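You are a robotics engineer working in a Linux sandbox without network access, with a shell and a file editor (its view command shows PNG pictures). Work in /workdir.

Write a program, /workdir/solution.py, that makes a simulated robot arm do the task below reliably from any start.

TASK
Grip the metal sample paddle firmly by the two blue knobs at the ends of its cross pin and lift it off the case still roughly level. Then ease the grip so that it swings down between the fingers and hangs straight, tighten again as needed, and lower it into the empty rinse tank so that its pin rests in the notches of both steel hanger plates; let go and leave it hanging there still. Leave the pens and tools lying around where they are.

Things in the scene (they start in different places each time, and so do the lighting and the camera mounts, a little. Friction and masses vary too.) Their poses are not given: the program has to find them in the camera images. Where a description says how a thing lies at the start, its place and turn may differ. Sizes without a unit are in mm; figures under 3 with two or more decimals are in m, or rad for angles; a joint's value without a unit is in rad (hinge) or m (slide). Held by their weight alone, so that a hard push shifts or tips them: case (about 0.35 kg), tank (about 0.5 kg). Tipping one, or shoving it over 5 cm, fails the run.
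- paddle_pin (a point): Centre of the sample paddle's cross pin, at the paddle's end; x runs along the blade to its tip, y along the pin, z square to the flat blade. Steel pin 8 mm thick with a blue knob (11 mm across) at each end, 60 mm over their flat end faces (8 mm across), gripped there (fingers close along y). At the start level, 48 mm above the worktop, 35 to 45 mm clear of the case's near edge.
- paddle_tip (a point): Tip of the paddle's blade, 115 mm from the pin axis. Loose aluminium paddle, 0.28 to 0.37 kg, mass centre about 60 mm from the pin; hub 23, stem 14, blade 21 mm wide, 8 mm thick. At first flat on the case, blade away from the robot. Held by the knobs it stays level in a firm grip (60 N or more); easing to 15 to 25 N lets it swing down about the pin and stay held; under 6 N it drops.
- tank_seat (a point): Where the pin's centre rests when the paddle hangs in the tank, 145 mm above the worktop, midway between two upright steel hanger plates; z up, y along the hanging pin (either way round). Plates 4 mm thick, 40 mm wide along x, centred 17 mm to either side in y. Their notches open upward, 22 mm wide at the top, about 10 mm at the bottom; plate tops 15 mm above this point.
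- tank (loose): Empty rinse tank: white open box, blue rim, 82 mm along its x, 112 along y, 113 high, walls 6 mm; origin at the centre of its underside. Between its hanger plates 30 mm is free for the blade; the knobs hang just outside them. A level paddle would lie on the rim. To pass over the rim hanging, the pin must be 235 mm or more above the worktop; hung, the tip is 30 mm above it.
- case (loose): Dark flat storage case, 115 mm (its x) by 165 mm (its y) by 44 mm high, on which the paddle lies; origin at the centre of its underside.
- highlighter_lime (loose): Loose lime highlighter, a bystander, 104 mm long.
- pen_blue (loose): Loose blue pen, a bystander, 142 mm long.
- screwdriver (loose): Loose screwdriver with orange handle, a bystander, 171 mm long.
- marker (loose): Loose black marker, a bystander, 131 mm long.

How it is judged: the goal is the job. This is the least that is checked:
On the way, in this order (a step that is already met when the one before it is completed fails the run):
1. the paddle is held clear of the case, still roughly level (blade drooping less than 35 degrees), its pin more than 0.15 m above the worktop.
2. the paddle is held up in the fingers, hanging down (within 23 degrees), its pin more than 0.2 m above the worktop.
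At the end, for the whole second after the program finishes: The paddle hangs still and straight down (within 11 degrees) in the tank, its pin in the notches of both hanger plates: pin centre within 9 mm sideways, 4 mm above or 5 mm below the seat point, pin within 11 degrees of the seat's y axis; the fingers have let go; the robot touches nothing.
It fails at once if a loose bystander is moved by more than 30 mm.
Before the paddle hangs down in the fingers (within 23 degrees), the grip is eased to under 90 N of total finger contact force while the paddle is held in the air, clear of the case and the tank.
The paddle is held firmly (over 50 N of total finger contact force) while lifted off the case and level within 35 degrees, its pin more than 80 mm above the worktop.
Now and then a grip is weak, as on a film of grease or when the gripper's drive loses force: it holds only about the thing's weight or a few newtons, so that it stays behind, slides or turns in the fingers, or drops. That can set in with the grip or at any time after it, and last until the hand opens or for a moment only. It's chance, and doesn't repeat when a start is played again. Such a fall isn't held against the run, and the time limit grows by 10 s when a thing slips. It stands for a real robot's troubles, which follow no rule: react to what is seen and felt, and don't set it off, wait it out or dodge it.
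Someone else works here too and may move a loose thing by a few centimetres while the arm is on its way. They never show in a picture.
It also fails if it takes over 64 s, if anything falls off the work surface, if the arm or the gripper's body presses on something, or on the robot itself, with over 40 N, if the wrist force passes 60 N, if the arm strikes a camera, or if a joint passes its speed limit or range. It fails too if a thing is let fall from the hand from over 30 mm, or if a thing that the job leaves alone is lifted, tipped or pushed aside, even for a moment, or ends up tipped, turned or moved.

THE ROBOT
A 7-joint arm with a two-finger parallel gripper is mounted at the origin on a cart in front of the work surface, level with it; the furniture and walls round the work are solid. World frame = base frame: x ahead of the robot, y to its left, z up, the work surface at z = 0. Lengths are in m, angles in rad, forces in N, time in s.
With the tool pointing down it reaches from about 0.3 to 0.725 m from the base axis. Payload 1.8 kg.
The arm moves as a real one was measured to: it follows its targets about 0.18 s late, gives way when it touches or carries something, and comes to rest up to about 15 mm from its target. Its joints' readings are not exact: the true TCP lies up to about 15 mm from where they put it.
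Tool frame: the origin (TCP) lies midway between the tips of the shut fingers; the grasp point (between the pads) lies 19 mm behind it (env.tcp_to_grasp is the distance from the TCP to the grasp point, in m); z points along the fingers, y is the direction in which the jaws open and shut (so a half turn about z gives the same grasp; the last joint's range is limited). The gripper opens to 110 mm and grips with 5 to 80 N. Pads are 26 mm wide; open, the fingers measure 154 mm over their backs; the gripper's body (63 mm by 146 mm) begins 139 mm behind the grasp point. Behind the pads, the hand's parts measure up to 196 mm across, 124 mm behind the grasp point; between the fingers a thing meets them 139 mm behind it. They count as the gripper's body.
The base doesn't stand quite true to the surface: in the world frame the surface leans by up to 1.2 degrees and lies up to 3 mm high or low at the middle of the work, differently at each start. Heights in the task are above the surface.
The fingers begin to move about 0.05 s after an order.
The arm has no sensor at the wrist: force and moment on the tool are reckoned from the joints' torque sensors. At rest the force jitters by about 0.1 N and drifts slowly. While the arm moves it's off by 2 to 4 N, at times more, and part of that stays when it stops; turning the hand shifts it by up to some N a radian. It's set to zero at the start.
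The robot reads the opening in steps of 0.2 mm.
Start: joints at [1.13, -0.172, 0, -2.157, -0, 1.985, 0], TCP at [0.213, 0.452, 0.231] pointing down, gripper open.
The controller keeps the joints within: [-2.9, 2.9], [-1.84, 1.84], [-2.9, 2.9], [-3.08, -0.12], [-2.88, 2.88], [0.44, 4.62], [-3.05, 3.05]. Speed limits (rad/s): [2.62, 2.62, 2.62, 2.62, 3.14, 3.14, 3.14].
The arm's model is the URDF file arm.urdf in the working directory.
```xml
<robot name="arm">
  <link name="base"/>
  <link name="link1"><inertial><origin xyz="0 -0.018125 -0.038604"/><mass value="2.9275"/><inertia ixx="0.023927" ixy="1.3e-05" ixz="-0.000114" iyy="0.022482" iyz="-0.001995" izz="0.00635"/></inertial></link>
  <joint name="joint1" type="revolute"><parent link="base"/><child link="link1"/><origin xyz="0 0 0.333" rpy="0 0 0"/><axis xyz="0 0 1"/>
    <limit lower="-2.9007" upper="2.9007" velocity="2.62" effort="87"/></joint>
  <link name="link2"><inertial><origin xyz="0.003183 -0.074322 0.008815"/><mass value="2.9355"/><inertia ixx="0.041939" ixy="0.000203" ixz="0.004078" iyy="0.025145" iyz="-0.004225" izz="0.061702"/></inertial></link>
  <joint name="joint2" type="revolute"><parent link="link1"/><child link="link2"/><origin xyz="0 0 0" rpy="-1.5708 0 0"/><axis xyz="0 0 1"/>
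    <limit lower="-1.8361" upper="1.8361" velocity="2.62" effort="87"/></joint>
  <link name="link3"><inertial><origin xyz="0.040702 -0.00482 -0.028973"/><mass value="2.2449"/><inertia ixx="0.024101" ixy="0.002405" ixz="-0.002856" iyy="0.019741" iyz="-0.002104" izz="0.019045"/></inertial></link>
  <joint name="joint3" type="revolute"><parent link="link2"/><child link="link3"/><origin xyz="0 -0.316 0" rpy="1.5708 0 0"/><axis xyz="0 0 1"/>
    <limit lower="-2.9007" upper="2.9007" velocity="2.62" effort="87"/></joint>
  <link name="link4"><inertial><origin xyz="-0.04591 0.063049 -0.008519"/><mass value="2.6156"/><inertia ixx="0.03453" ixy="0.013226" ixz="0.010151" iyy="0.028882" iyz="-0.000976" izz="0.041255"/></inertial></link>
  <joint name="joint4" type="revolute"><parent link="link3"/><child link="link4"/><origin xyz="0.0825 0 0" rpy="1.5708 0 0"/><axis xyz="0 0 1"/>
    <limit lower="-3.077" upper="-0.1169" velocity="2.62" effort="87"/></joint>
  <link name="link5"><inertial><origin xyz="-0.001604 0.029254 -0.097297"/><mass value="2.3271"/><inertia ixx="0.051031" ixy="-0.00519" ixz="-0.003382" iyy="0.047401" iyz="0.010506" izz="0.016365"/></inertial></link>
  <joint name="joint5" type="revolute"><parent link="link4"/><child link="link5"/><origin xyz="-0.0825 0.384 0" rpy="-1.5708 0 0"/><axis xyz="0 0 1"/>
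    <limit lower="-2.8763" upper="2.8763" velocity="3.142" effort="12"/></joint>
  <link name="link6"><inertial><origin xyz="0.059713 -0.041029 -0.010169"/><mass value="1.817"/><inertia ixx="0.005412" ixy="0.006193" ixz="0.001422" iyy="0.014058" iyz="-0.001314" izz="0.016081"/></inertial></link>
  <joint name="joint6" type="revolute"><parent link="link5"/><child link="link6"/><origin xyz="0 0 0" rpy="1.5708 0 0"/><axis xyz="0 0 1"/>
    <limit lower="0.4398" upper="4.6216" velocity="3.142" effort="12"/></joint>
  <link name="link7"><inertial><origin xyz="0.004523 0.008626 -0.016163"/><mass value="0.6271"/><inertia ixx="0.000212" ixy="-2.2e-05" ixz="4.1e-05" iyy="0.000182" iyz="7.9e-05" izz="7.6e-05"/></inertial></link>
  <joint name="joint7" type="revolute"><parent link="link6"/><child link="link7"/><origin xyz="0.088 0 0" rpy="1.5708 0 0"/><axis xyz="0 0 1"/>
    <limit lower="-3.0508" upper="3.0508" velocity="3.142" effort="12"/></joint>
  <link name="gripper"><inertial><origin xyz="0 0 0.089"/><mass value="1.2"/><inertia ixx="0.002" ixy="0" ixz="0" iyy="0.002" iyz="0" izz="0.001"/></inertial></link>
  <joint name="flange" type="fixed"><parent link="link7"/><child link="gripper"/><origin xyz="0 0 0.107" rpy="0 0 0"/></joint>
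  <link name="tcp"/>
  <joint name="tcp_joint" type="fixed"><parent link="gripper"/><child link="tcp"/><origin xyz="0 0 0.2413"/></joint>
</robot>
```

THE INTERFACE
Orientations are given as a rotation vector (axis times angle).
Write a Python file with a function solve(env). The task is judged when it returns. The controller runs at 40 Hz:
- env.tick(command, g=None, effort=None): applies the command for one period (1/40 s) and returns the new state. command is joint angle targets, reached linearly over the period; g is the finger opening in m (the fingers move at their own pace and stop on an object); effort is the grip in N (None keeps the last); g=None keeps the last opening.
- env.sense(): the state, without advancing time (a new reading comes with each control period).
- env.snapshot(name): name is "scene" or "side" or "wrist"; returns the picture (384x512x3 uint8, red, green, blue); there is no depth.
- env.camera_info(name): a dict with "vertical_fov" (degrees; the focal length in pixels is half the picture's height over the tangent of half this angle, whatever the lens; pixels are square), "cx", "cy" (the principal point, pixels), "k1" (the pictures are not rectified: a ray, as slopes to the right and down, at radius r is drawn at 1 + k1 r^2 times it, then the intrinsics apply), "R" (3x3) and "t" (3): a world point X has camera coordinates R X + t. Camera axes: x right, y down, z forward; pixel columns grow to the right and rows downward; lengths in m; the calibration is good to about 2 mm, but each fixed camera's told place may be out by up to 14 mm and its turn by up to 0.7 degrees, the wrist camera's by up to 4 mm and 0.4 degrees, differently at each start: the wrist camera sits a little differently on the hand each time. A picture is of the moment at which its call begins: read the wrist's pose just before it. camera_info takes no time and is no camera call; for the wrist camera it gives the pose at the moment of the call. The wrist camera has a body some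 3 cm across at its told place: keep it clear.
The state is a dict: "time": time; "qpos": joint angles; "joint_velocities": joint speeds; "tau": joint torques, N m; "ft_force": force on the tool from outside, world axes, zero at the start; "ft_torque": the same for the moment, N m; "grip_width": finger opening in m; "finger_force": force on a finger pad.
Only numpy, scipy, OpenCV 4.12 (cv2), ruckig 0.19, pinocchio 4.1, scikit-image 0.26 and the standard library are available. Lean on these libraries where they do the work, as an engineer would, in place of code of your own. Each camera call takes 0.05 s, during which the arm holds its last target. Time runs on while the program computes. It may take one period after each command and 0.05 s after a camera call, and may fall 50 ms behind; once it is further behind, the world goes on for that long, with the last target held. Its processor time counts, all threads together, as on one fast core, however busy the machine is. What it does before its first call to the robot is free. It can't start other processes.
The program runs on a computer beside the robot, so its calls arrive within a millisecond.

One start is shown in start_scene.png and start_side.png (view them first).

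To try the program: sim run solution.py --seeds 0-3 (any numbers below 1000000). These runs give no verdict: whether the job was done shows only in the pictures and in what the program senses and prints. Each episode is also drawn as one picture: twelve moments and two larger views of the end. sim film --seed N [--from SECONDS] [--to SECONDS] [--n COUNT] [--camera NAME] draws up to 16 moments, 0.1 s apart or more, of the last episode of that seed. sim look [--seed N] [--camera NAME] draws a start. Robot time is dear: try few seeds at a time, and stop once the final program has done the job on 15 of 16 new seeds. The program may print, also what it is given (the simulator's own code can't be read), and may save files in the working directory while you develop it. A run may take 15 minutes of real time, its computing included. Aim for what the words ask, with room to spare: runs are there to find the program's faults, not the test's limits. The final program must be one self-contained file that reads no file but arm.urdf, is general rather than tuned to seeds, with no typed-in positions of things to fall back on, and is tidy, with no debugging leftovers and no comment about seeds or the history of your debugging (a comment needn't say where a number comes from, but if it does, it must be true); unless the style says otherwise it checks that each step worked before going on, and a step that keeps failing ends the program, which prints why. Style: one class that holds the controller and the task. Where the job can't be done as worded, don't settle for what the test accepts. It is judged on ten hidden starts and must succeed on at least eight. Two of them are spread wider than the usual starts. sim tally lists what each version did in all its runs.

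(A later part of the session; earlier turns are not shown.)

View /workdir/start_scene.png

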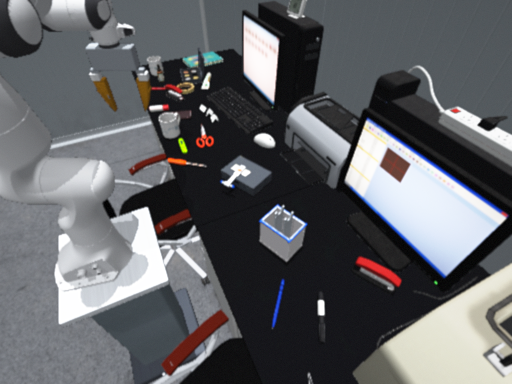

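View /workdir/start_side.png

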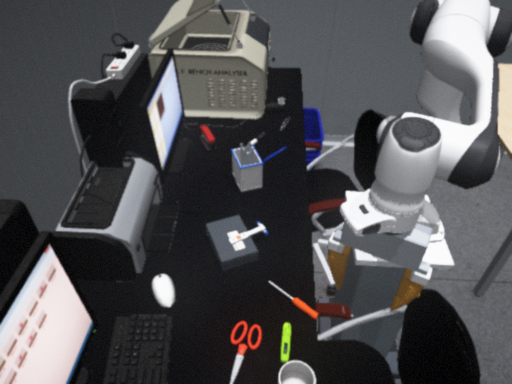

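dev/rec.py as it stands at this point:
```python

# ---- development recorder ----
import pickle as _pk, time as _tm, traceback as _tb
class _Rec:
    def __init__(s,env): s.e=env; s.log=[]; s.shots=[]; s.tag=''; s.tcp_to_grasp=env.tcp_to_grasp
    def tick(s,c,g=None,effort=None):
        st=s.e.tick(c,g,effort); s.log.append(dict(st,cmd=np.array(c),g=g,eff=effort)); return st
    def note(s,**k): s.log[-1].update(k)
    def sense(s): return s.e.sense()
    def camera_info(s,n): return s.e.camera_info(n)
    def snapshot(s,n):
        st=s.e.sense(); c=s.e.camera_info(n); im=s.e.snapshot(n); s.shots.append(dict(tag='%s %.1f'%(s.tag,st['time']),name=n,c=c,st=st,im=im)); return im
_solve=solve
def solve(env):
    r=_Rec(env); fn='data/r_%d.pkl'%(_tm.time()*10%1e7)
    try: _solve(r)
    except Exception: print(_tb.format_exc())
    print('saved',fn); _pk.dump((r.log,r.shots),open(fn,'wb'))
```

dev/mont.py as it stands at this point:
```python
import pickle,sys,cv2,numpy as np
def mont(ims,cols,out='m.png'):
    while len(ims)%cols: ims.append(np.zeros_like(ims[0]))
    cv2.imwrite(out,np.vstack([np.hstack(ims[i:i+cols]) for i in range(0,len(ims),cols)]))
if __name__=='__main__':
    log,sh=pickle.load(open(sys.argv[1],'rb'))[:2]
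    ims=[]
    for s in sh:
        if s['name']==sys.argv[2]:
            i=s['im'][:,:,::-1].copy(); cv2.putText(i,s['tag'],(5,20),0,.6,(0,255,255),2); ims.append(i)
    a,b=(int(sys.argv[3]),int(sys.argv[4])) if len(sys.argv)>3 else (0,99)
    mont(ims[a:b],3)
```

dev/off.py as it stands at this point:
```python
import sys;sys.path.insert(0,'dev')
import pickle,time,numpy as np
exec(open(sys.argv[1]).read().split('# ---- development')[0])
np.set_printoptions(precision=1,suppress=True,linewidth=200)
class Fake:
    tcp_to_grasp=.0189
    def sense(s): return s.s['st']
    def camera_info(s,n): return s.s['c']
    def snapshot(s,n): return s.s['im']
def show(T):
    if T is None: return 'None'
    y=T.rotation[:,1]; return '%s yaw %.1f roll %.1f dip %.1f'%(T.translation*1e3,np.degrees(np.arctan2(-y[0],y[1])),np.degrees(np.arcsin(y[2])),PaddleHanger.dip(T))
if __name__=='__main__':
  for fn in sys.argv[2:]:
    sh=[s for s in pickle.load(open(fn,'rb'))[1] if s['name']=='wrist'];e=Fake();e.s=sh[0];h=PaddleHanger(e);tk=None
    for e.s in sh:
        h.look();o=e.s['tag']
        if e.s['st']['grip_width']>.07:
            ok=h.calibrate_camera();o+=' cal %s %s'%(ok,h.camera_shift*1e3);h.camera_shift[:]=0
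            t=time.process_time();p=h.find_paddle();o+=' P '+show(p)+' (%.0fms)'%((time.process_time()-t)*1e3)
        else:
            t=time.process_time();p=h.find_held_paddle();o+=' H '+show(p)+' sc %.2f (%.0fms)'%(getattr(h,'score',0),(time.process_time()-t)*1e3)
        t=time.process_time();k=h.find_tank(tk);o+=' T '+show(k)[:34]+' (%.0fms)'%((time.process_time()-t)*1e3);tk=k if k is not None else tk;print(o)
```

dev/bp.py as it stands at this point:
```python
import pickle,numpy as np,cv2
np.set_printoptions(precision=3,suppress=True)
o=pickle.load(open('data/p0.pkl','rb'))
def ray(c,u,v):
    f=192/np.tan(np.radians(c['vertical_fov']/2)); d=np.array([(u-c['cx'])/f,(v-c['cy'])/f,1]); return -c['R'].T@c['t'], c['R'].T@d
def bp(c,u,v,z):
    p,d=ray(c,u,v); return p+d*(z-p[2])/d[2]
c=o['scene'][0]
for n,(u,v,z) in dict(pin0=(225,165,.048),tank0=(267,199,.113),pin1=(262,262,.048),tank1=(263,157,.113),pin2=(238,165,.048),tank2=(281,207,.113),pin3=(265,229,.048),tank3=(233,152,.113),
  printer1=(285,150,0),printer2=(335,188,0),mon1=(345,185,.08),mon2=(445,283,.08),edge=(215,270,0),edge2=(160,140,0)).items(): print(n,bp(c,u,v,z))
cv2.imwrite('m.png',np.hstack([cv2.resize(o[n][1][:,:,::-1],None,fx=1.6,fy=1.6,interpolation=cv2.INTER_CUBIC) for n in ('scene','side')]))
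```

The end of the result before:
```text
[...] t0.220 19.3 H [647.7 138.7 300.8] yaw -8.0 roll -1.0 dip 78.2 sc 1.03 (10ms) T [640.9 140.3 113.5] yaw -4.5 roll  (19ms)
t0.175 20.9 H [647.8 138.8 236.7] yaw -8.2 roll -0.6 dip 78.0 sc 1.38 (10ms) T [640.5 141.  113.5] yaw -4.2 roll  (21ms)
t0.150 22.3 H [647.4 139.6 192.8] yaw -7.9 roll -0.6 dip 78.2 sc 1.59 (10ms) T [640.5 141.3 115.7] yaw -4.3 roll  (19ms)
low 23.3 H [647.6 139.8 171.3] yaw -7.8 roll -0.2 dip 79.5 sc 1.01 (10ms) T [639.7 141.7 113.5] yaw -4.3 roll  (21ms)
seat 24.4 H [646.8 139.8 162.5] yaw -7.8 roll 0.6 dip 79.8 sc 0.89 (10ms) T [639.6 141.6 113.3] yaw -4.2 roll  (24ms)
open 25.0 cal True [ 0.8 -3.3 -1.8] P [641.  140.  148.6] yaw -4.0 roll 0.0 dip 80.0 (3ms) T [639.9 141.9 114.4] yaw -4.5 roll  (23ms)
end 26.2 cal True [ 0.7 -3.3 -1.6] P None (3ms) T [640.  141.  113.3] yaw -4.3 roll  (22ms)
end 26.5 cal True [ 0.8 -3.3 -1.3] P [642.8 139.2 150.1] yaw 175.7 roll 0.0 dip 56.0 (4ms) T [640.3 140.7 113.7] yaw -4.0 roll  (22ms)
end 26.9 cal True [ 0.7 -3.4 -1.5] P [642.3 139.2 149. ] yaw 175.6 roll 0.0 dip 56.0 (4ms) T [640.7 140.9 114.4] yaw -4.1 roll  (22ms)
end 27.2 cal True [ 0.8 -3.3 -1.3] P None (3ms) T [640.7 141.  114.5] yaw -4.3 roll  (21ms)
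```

```bash
cd /workdir; cat > dev/e1.py <<'E'
def show(T):
    if T is None: return 'None'
    y=T.rotation[:,1]; return '%s yaw %.1f roll %.1f dip %.1f'%(T.translation*1e3,np.degrees(np.arctan2(-y[0],y[1])),np.degrees(np.arcsin(y[2])),PaddleHanger.dip(T))
def solve(env):
    np.set_printoptions(precision=1,suppress=True,linewidth=200)
    s=PaddleHanger(env); s.move(s.pose([.44,0,.38])); s.look(); print(s.calibrate_camera(),s.camera_shift*1e3); p=s.find_paddle(); print(show(p),show(s.find_tank()))
    yaw=lambda T:np.arctan2(-T.rotation[0,1],T.rotation[1,1])
    def held():
        s.look(); h=s.find_held_paddle(); return s.dip(h) if h is not None else -99
    s.move(s.pose(p.translation+.05*UP,yaw(p)))
    for dz,eff,g in ((0,80,.04),(.009,80,.04),(-.009,80,.04),(0,65,0.),(0,80,0.)):
        s.look(); p=s.find_paddle(p); at=p.translation+dz*UP; s.move(s.pose(at,yaw(p)),.12)
        s.effort=20
        for o in np.linspace(.08,.055,12): s.opening=o; s.tick()
        s.opening=g
        for e in np.linspace(20,eff,8): s.effort=e; s.tick()
        s.wait(.2); o=[held()]; s.holding=True
        print('trial',dz,eff,g,'t',s.state['time'],'w',s.state['grip_width'],s.state['finger_force'],'in hand',show(s.hand.inverse()*s.find_held_paddle()))
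        for z in (.03,.06,.10):
            s.move(s.pose(at+z*UP,yaw(p)),.15,.5,settle=.1); o.append(held())
        for k in range(10): s.wait(.05); o.append(held())
        print('   ',np.array(o))
        if g==0 and eff==80: break
        s.move(s.pose(at+.001*UP,yaw(p)),.1,.5); s.holding=False; s.opening=OPEN; s.wait(.3)
    s.move(s.pose(at+.19*UP,yaw(p)),.15,.5); print(held())
    for e,n in ((20,24),(14,14),(10,14),(8,14),(60,10)):
        s.effort=e; o=[]
        for k in range(n): s.tick(); o.append(held())
        print(e,np.array(o),show(s.hand.inverse()*s.find_held_paddle()))
E
cat dev/head.py dev/e1.py dev/rec.py > dev/run.py; sim run dev/run.py --seeds 1
```

```text
seed 1: stopped at 45.00 s: the program stopped with an error, or used up its computing time (45.0 s)
  peaks (forces smoothed over 0.04 s; joint_speed as a share of its limit): {'wrist_N': 4.91, 'joint_speed': 0.38}
  printed:
    Traceback (most recent call last):
      File "/workdir/dev/run.py", line 365, in solve
        print('saved',fn); _pk.dump((r.log,r.shots),open(fn,'wb'))
                           ~~~~~~~~^^^^^^^^^^^^^^^^^^^^^^^^^^^^^^^
    OSError: [Errno 27] File too large
    True [ 0.8 -3.4 -1.1]
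    [ 438.2 -228.1   58.1] yaw -5.3 roll 0.0 dip 2.0 [641.2 140.3 114.6] yaw -4.1 roll 0.0 dip 0.0
    trial 0 80 0.04 t 5.8 w 0.049922 85.91517928573012 in hand [ 0.3 -0.1  2.2] yaw -0.3 roll 0.0 dip 2.3
        [ 2.2 16.2 34.2 40.2 41.3 40.3 40.2 40.2 40.2 40.3 40.3 40.2 40.2 40.3]
    trial 0.009 80 0.04 t 12.9 w 0.049922 80.00005582842277 in hand [ 0.2 -0.  -7.6] yaw 0.1 roll 0.0 dip 2.3
        [ 2.2 17.  34.2 43.7 48.3 46.5 41.8 41.3 44.5 46.8 45.5 42.5 43.  44.8]
    trial -0.009 80 0.04 t 20.125 w 0.049922 79.99997098803078 in hand [-0.2  0.1 10.1] yaw 0.5 roll 0.0 dip 2.8
        [ 2.8 16.  34.2 43.8 48.5 46.8 42.  41.3 44.8 46.8 45.  42.8 43.  44.8]
    trial 0 65 0.0 t 27.225 w 0.051666000000000004 64.99875376001 in hand [0.  0.  1.6] yaw -0.8 roll 0.0 dip 1.6
        [ 1.5 16.5 34.  43.2 47.  44.2 39.5 39.7 44.2 45.3 42.5 39.7 41.2 44.3]
    trial 0 80 0.0 t 34.2 w 0.049922 87.49999002939148 in hand [-0.2  0.   1.2] yaw -1.0 roll 0.0 dip 0.8
        [ 0.7 14.5 33.8 40.5 40.8 40.5 40.5 40.5 40.5 40.5 40.5 40.5 40.5 40.5]
    39.25
    20 [ 39.2  53.2  76.8  96.3 100.   87.2  74.3  76.5  90.2  99.   92.   78.8  75.2  85.   96.   95.   83.5  76.2  81.2  92.3  95.8  87.7  78.5  79.2] [0.  0.  0.3] yaw 0.2 roll -1.8 dip 79.3
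    14 [88.2 95.  90.8 81.5 78.5 84.8 93.  92.8 84.8 79.3 82.2 90.3 93.5 87.7] [-0.3 -0.  -0.5] yaw 0.4 roll -2.6 dip 87.8
    10 [80.5 80.5 87.2 92.7 90.8 84.3 81.3 85.  91.3 92.  86.8 82.  83.3 88.8] [-0.6  0.  -1.4] yaw 0.4 roll -2.6 dip 88.8
    8 [92.  89.5 85.  83.8 87.5 91.2 91.  86.8 84.  85.8 90.  91.5 88.5 84.8] [-0.7  0.1 -1.7] yaw 0.4 roll -2.6 dip 84.8
    60 [85.  88.2 90.  89.  87.  86.5 87.5 88.2 88.2 88.2] [ 0.  -0.   0.7] yaw 0.2 roll -3.0 dip 88.3
    saved data/r_2189644.pkl
seed 1 drawn, picture: /workdir/pics/film_4_1.png
1 run
```

```bash
cd /workdir; ls -la data; rm data/r_2189644.pkl; sim film --seed 1 --from 5.6 --to 9.0 --n 4 --camera side; sim film --seed 1 --from 12.8 --to 16.5 --n 4 --camera wrist
```

View /workdir/pics/film_4_1.png

```text
total 126100
drwxr-xr-x 2 agent agent     4096 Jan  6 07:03 .
drwxr-xr-x 5 agent agent     4096 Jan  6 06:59 ..
-rw-r--r-- 1 agent agent  1770459 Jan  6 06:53 p0.pkl
-rw-r--r-- 1 agent agent 25568751 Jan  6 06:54 p1.pkl
-rw-r--r-- 1 agent agent      240 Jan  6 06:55 plant.npy
-rw-r--r-- 1 agent agent 17326618 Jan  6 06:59 r_2187190.pkl
-rw-r--r-- 1 agent agent 67108864 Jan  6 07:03 r_2189644.pkl
-rw-r--r-- 1 agent agent 17326618 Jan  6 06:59 s1.pkl
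picture: /workdir/pics/part_2_1.png
picture: /workdir/pics/part_3_1.png
```

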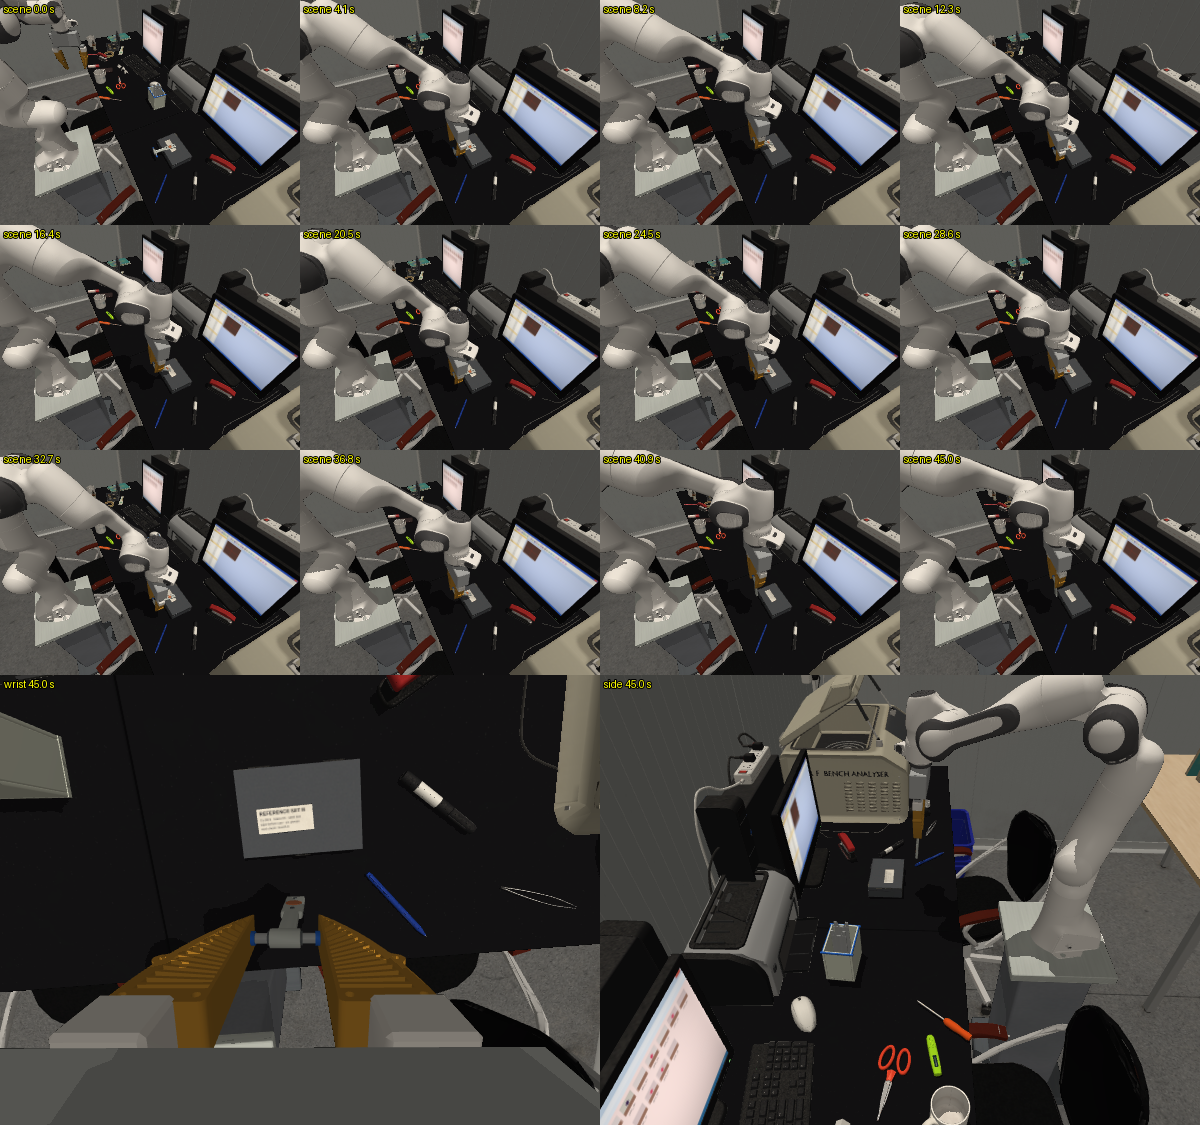

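View /workdir/pics/part_2_1.png

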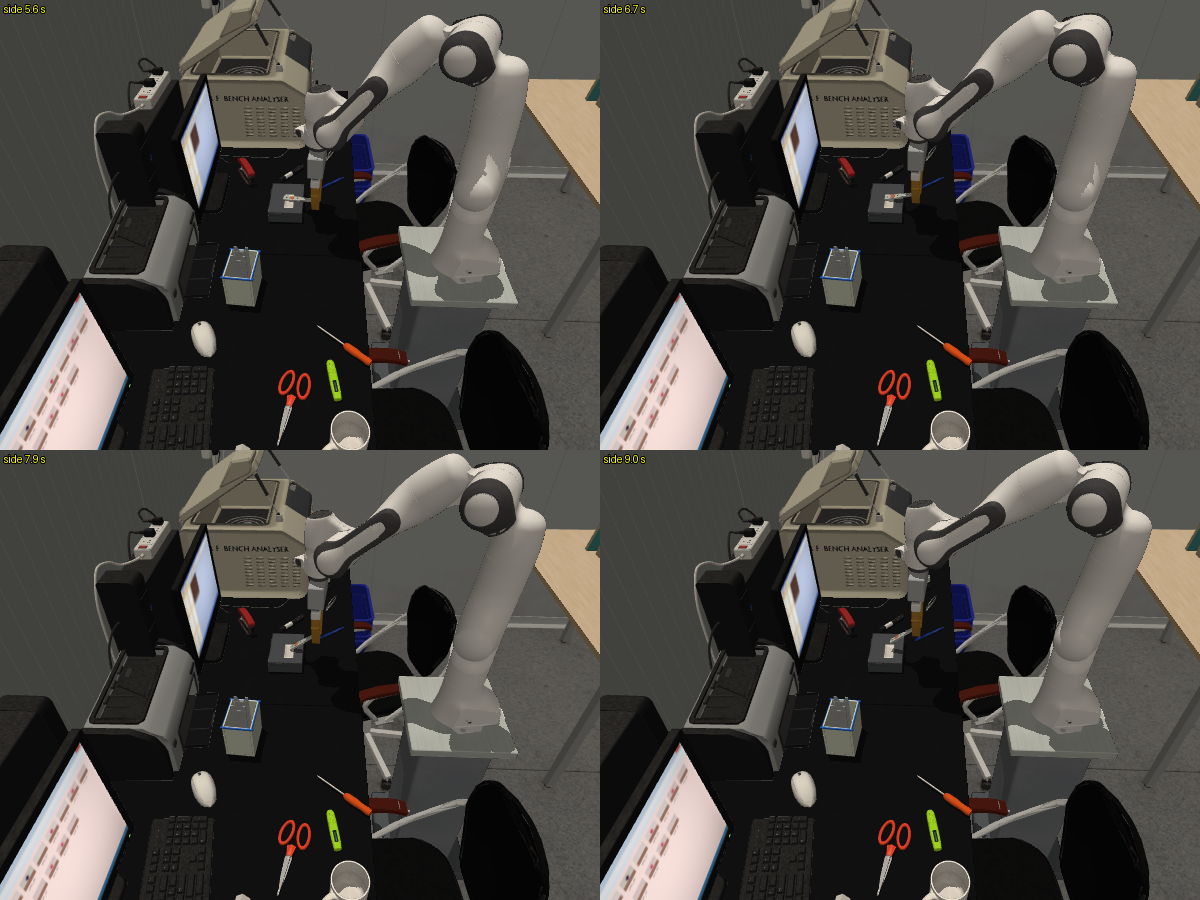

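```bash
cd /workdir; python3 - <<'E'
s=open('dev/rec.py').read()
s=s.replace("im=im)); return im","im=im)); return im")
s=s.replace("print('saved',fn); _pk.dump((r.log,r.shots),open(fn,'wb'))","""for k in r.shots: k['im']=cv2.imencode('.png',k['im'],[cv2.IMWRITE_PNG_COMPRESSION,1])[1]
    print('saved',fn); _pk.dump((r.log,r.shots[:170]),open(fn,'wb'))""")
open('dev/rec.py','w').write(s)
for f in ('dev/mont.py','dev/off.py'):
    s=open(f).read()
    s=s.replace("log,sh=pickle.load(open(sys.argv[1],'rb'))[:2]","log,sh=load(sys.argv[1])").replace("pickle.load(open(fn,'rb'))[1]","load(fn)[1]")
    if 'mont' in f: s=s.replace("def mont","""def load(fn):
    log,sh=pickle.load(open(fn,'rb'))
    for s in sh:
        if s['im'].ndim<3: s['im']=cv2.imdecode(s['im'],1)
    return log,sh
def mont""")
    else: s=s.replace("import pickle,","from mont import load,mont\nimport pickle,")
    open(f,'w').write(s)
s=open('dev/e1.py').read().split("    for dz,eff")[0]
s+='''    for dx,dz,p0,p1 in ((0,0,0,0),(0,.014,0,0),(0,-.004,0,0),(0,-.018,0,0),(.007,0,0,0),(0,0,0,-25),(0,.006,15,-30),(0,0,15,-30)):
        s.look(); p=s.find_paddle(p); y=yaw(p); at=p.translation+dz*UP+dx*p.rotation[:,0]; s.move(s.pose(at,y,np.radians(p0)),.12,settle=.2)
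        s.effort=20
        for o in np.linspace(.07,.055,5): s.opening=o; s.tick()
        s.opening=.04
        for e in np.linspace(20,80,4): s.effort=e; s.tick()
        s.wait(.1); o=[held()]; s.holding=True
        print('trial',dx,dz,p0,p1,'t',s.state['time'],'w',s.state['grip_width'],s.state['finger_force'],'in hand',show(s.hand.inverse()*s.find_held_paddle()))
        s.move(s.pose(at+.085*UP,y,np.radians(p1)),.15,.7,settle=.1)
        for k in range(6): s.tick(); o.append(held())
        print('   ',np.array(o),s.state['finger_force'],show(s.hand.inverse()*s.find_held_paddle()))
        if (dz,p0)==(0,15): break
        s.move(s.pose(at+.001*UP,y,np.radians(p0)),.15,.7,settle=.1); s.holding=False; s.opening=OPEN; s.wait(.2)
    s.move(s.pose(at+.19*UP,y,np.radians(p1)),.15,.5); print(held())
    for e in (70,60,50,45,40,35,30,25,20,15):
        s.effort=e; o=[]
        for k in range(4): s.tick(); s.tick(); o.append(held())
        print(e,np.array(o),s.state['time'])
    s.move(s.pose(at+.19*UP,y,0),.15,.5)
    print(np.array([held() for k in range(12)]))
'''
open('dev/e2.py','w').write(s)
E
cat dev/head.py dev/e2.py dev/rec.py > dev/run.py; sim run dev/run.py --seeds 2
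```

```text
seed 2: ran (48.67 s, 1.69 s of it while the program computed)
  peaks (forces smoothed over 0.04 s; joint_speed as a share of its limit): {'wrist_N': 4.6, 'joint_speed': 0.4}
  printed:
    True [ 2.   0.2 -0.1]
    [526.4 161.9  61.8] yaw -36.0 roll 0.0 dip 2.0 [ 544.1 -150.6  114.4] yaw -21.0 roll 0.0 dip 0.0
    trial 0 0 0 0 t 5.3 w 0.050140000000000004 80.01148296520114 in hand [-0.2  0.1  0.4] yaw -0.3 roll -0.1 dip 3.0
        [ 3.  37.7 39.7 42.2 43.5 41.7 39.8] 80.0237817876041 [-0.1  0.1  0. ] yaw -0.9 roll 0.1 dip 39.7
    trial 0 0.014 0 0 t 9.125 w 0.049922 80.00866784168466 in hand [  1.2   0.  -11.7] yaw 0.0 roll -0.1 dip 3.8
        [ 3.7 39.2 40.8 43.5 44.2 43.7 42. ] 79.99412710531033 [  0.9   0.  -12.3] yaw -0.2 roll 0.1 dip 41.9
    trial 0 -0.004 0 0 t 13.0 w 0.050140000000000004 80.59949425696686 in hand [-0.2  0.3  3.8] yaw -0.2 roll -0.0 dip 2.8
        [ 2.7 38.  40.2 42.2 41.5 40.  39.2] 82.44481455130881 [0.1 0.3 3.7] yaw -0.1 roll 0.1 dip 39.2
    trial 0 -0.018 0 0 t 16.85 w 0.051448 80.466564882081 in hand [ 0.1  0.3 19.8] yaw -0.1 roll -0.0 dip 3.5
        [ 3.5 34.3 39.  40.8 38.2 34.8 34.3] 80.45774440979585 [ 0.4  0.3 19.6] yaw -0.0 roll 0.1 dip 34.2
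    trial 0.007 0 0 0 t 20.725 w 0.050576 80.0210734270513 in hand [-7.   0.3  0.1] yaw -0.4 roll -0.0 dip 1.0
        [ 1.  37.  39.8 43.  43.7 42.  39.5] 80.03113054557616 [-6.7  0.1  0.6] yaw -1.3 roll 0.1 dip 39.4
    trial 0 0 0 -25 t 24.45 w 0.050140000000000004 85.03137950457585 in hand [-0.1  0.2  2. ] yaw 0.1 roll -0.1 dip 3.8
        [ 3.7 21.5 21.5 21.5 21.5 21.5 21.5] 84.92246736757807 [0.  0.2 1.9] yaw -0.4 roll -0.2 dip 46.3
    trial 0 0.006 15 -30 t 29.625 w 0.049922 80.00070770387538 in hand [ 2.9  0.2 -6.4] yaw -0.9 roll 0.3 dip -15.4
        [-0.5 14.5 14.2 14.8 14.  13.5 13.2] 79.99973829399096 [ 2.8  0.3 -6.4] yaw -0.4 roll -0.4 dip 42.9
    trial 0 0 15 -30 t 35.275 w 0.050140000000000004 83.5580820191899 in hand [-0.9  0.2  2.2] yaw 0.0 roll -0.0 dip -15.9
        [-1.   4.   4.7  4.8  4.7  4.7  4.8] 84.17190232576104 [-0.8  0.3  1.8] yaw -0.3 roll -0.3 dip 34.4
    6.25
    70 [5.8 6.  6.  6. ] 39.65
    60 [6.  6.2 6.2 6.2] 40.05
    50 [5.8 5.8 6.  6. ] 40.45
    45 [ 7.3 11.2 16.  21.7] 40.85
    40 [26.5 37.5 50.7 88.2] 41.25
    35 [52. 46. 49. 88.] 41.65
    30 [88. 88. 88. 88.] 42.05
    25 [88. 88. 88. 88.] 42.45
    20 [88. 88. 88. 88.] 42.85
    15 [88.2 88.3 88.2 88. ] 43.25
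    [91.  91.5 91.8 91.8 91.8 91.2 91.  90.8 91.2 91.8 91.8 91.8]
    saved data/r_2190982.pkl
seed 2 drawn, picture: /workdir/pics/film_5_2.png
1 run
```

```bash
cd /workdir; mkdir -p looks; for s in $(seq 4 27); do f=$(sim look --seed $s --camera side | sed 's/picture: //'); mv $f looks/s$s.png; done; python3 - <<'E'
import cv2,numpy as np,sys,pickle
sys.path.insert(0,'dev')
from mont import mont
mont([cv2.resize(cv2.imread(f'looks/s{s}.png')[90:330,130:340],None,fx=1.4,fy=1.4) for s in range(4,28)],6)
np.set_printoptions(precision=3,suppress=True)
o=pickle.load(open('data/p0.pkl','rb'))
def ray(c,u,v):
    f=192/np.tan(np.radians(c['vertical_fov']/2)); d=np.array([(u-c['cx'])/f,(v-c['cy'])/f,1]); return -c['R'].T@c['t'], c['R'].T@d
def tri(a,b):
    p,d=ray(o['scene'][0],a[0]/1.6,a[1]/1.6);q,e=ray(o['side'][0],(b[0]-819)/1.6,b[1]/1.6);t=np.linalg.lstsq(np.c_[d,-e],q-p,rcond=None)[0];return p+d*t[0],q+e*t[1]
print('mon top left',tri((595,178),(1052,185)));print('mon bottom left',tri((557,297),(1080,283)));print('mon bot right',tri((722,442),(1110,205)))
print('printer',tri((465,175),(1035,385)))
E
cat > dev/ik.py <<'E'
exec(open('dev/head.py').read())
np.set_printoptions(precision=2,suppress=True,linewidth=200)
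class F:
    tcp_to_grasp=.0189
    def sense(s): return dict(qpos=np.array([0,-.172,0,-2.157,0,1.985,0]))
for r,z in ((.32,.03),(.38,.07),(.33,.29),(.40,.29),(.58,.05),(.58,.29),(.72,.29)):
  for yaw in (0,1,2.9):
    for pt in (15,-30,-42):
        h=PaddleHanger(F());a=h.target.copy();b=np.array([r,0,z,yaw,np.radians(pt),0])
        for k in np.linspace(0,1,40): x=a+k*(b-a);h.joints=h.inverse_kinematics(h.pose(x[:3],*x[3:]))
        e=np.linalg.norm(h.hand_at(h.joints).translation-b[:3])
        if e>1e-4 or h.joints[3]<-2.85 or h.joints[5]>2.9 or h.joints[5]<1: print(r,z,yaw,pt,h.joints,'err %.4f'%e)
E
python3 dev/ik.py
```

View /workdir/m.png

```text
mon top left (array([ 0.834, -0.111,  0.351]), array([ 0.811, -0.104,  0.326]))
mon bottom left (array([ 0.81 , -0.124,  0.068]), array([ 0.799, -0.121,  0.061]))
mon bot right (array([ 0.85 , -0.525,  0.043]), array([ 0.813, -0.515,  0.013]))
printer (array([0.798, 0.263, 0.182]), array([0.77 , 0.27 , 0.164]))
0.32 0.03 0 -30 [-0.   -0.19  0.   -3.02  0.    3.73 -0.  ] err 0.2630
0.32 0.03 0 -42 [-0.    0.61  0.   -3.02 -0.    4.56 -0.  ] err 0.1403
0.32 0.03 1 -30 [-0.29 -0.33  0.   -3.02  1.11  2.58 -2.29] err 0.0157
0.32 0.03 1 -42 [-0.53 -0.2   0.   -2.99  1.24  2.36 -2.64] err 0.0000
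0.32 0.03 2.9 15 [-0.05 -0.46  0.   -3.02 -0.37  3.   -2.59] err 0.1420
0.38 0.07 0 -30 [-0.   -0.41  0.   -3.02 -0.    3.38 -0.  ] err 0.1760
0.38 0.07 0 -42 [-0.    0.01  0.   -3.02 -0.    4.06 -0.  ] err 0.1975
0.38 0.07 1 -30 [-0.26 -0.31  0.   -2.89  0.97  2.52 -2.08] err 0.0000
0.38 0.07 1 -42 [-0.44 -0.22  0.   -2.87  1.18  2.34 -2.43] err 0.0000
0.38 0.07 2.9 15 [ 0.01 -0.42  0.   -3.02 -0.22  2.85 -2.69] err 0.0054
0.33 0.29 0 -30 [-0.   -1.41  0.   -3.02  0.    2.14 -0.  ] err 0.0033
0.33 0.29 0 -42 [-0.   -1.78  0.   -3.02  0.    2.18 -0.  ] err 0.1375
0.4 0.29 0 -30 [-0.   -1.05  0.   -2.91  0.    2.39 -0.  ] err 0.0000
0.4 0.29 0 -42 [-0.   -1.27  0.   -3.02  0.    2.59 -0.  ] err 0.0787
0.58 0.05 0 -30 [ 0.    0.18  0.   -2.63  0.    3.34 -0.  ] err 0.0000
0.58 0.05 0 -42 [-0.    0.3   0.   -2.74  0.    3.77 -0.  ] err 0.0000
0.58 0.05 2.9 -42 [-0.07  1.24  0.   -0.56  0.13  1.08 -2.95] err 0.0104
0.58 0.29 0 -42 [-0.   -0.43  0.   -2.68 -0.    2.99  0.  ] err 0.0000
0.58 0.29 2.9 -30 [-0.06  0.87  0.   -0.54  0.11  0.9  -2.91] err 0.0040
0.58 0.29 2.9 -42 [-0.09  1.72  0.   -0.18  0.25  0.5  -2.79] err 0.3289
0.72 0.29 0 15 [ 0.    1.31  0.   -0.18 -0.    0.81 -0.  ] err 0.2182
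0.72 0.29 0 -42 [-0.   -0.    0.   -2.24 -0.    2.97  0.  ] err 0.0000
0.72 0.29 1 15 [ 0.1   0.9   0.   -0.49 -0.21  1.24 -0.95] err 0.0218
0.72 0.29 2.9 -30 [-0.06  1.49  0.   -0.18  0.12  0.5  -2.87] err 0.3261
0.72 0.29 2.9 -42 [-0.01 -1.78  0.   -3.02 -0.16  3.58  2.84] err 0.7661
```

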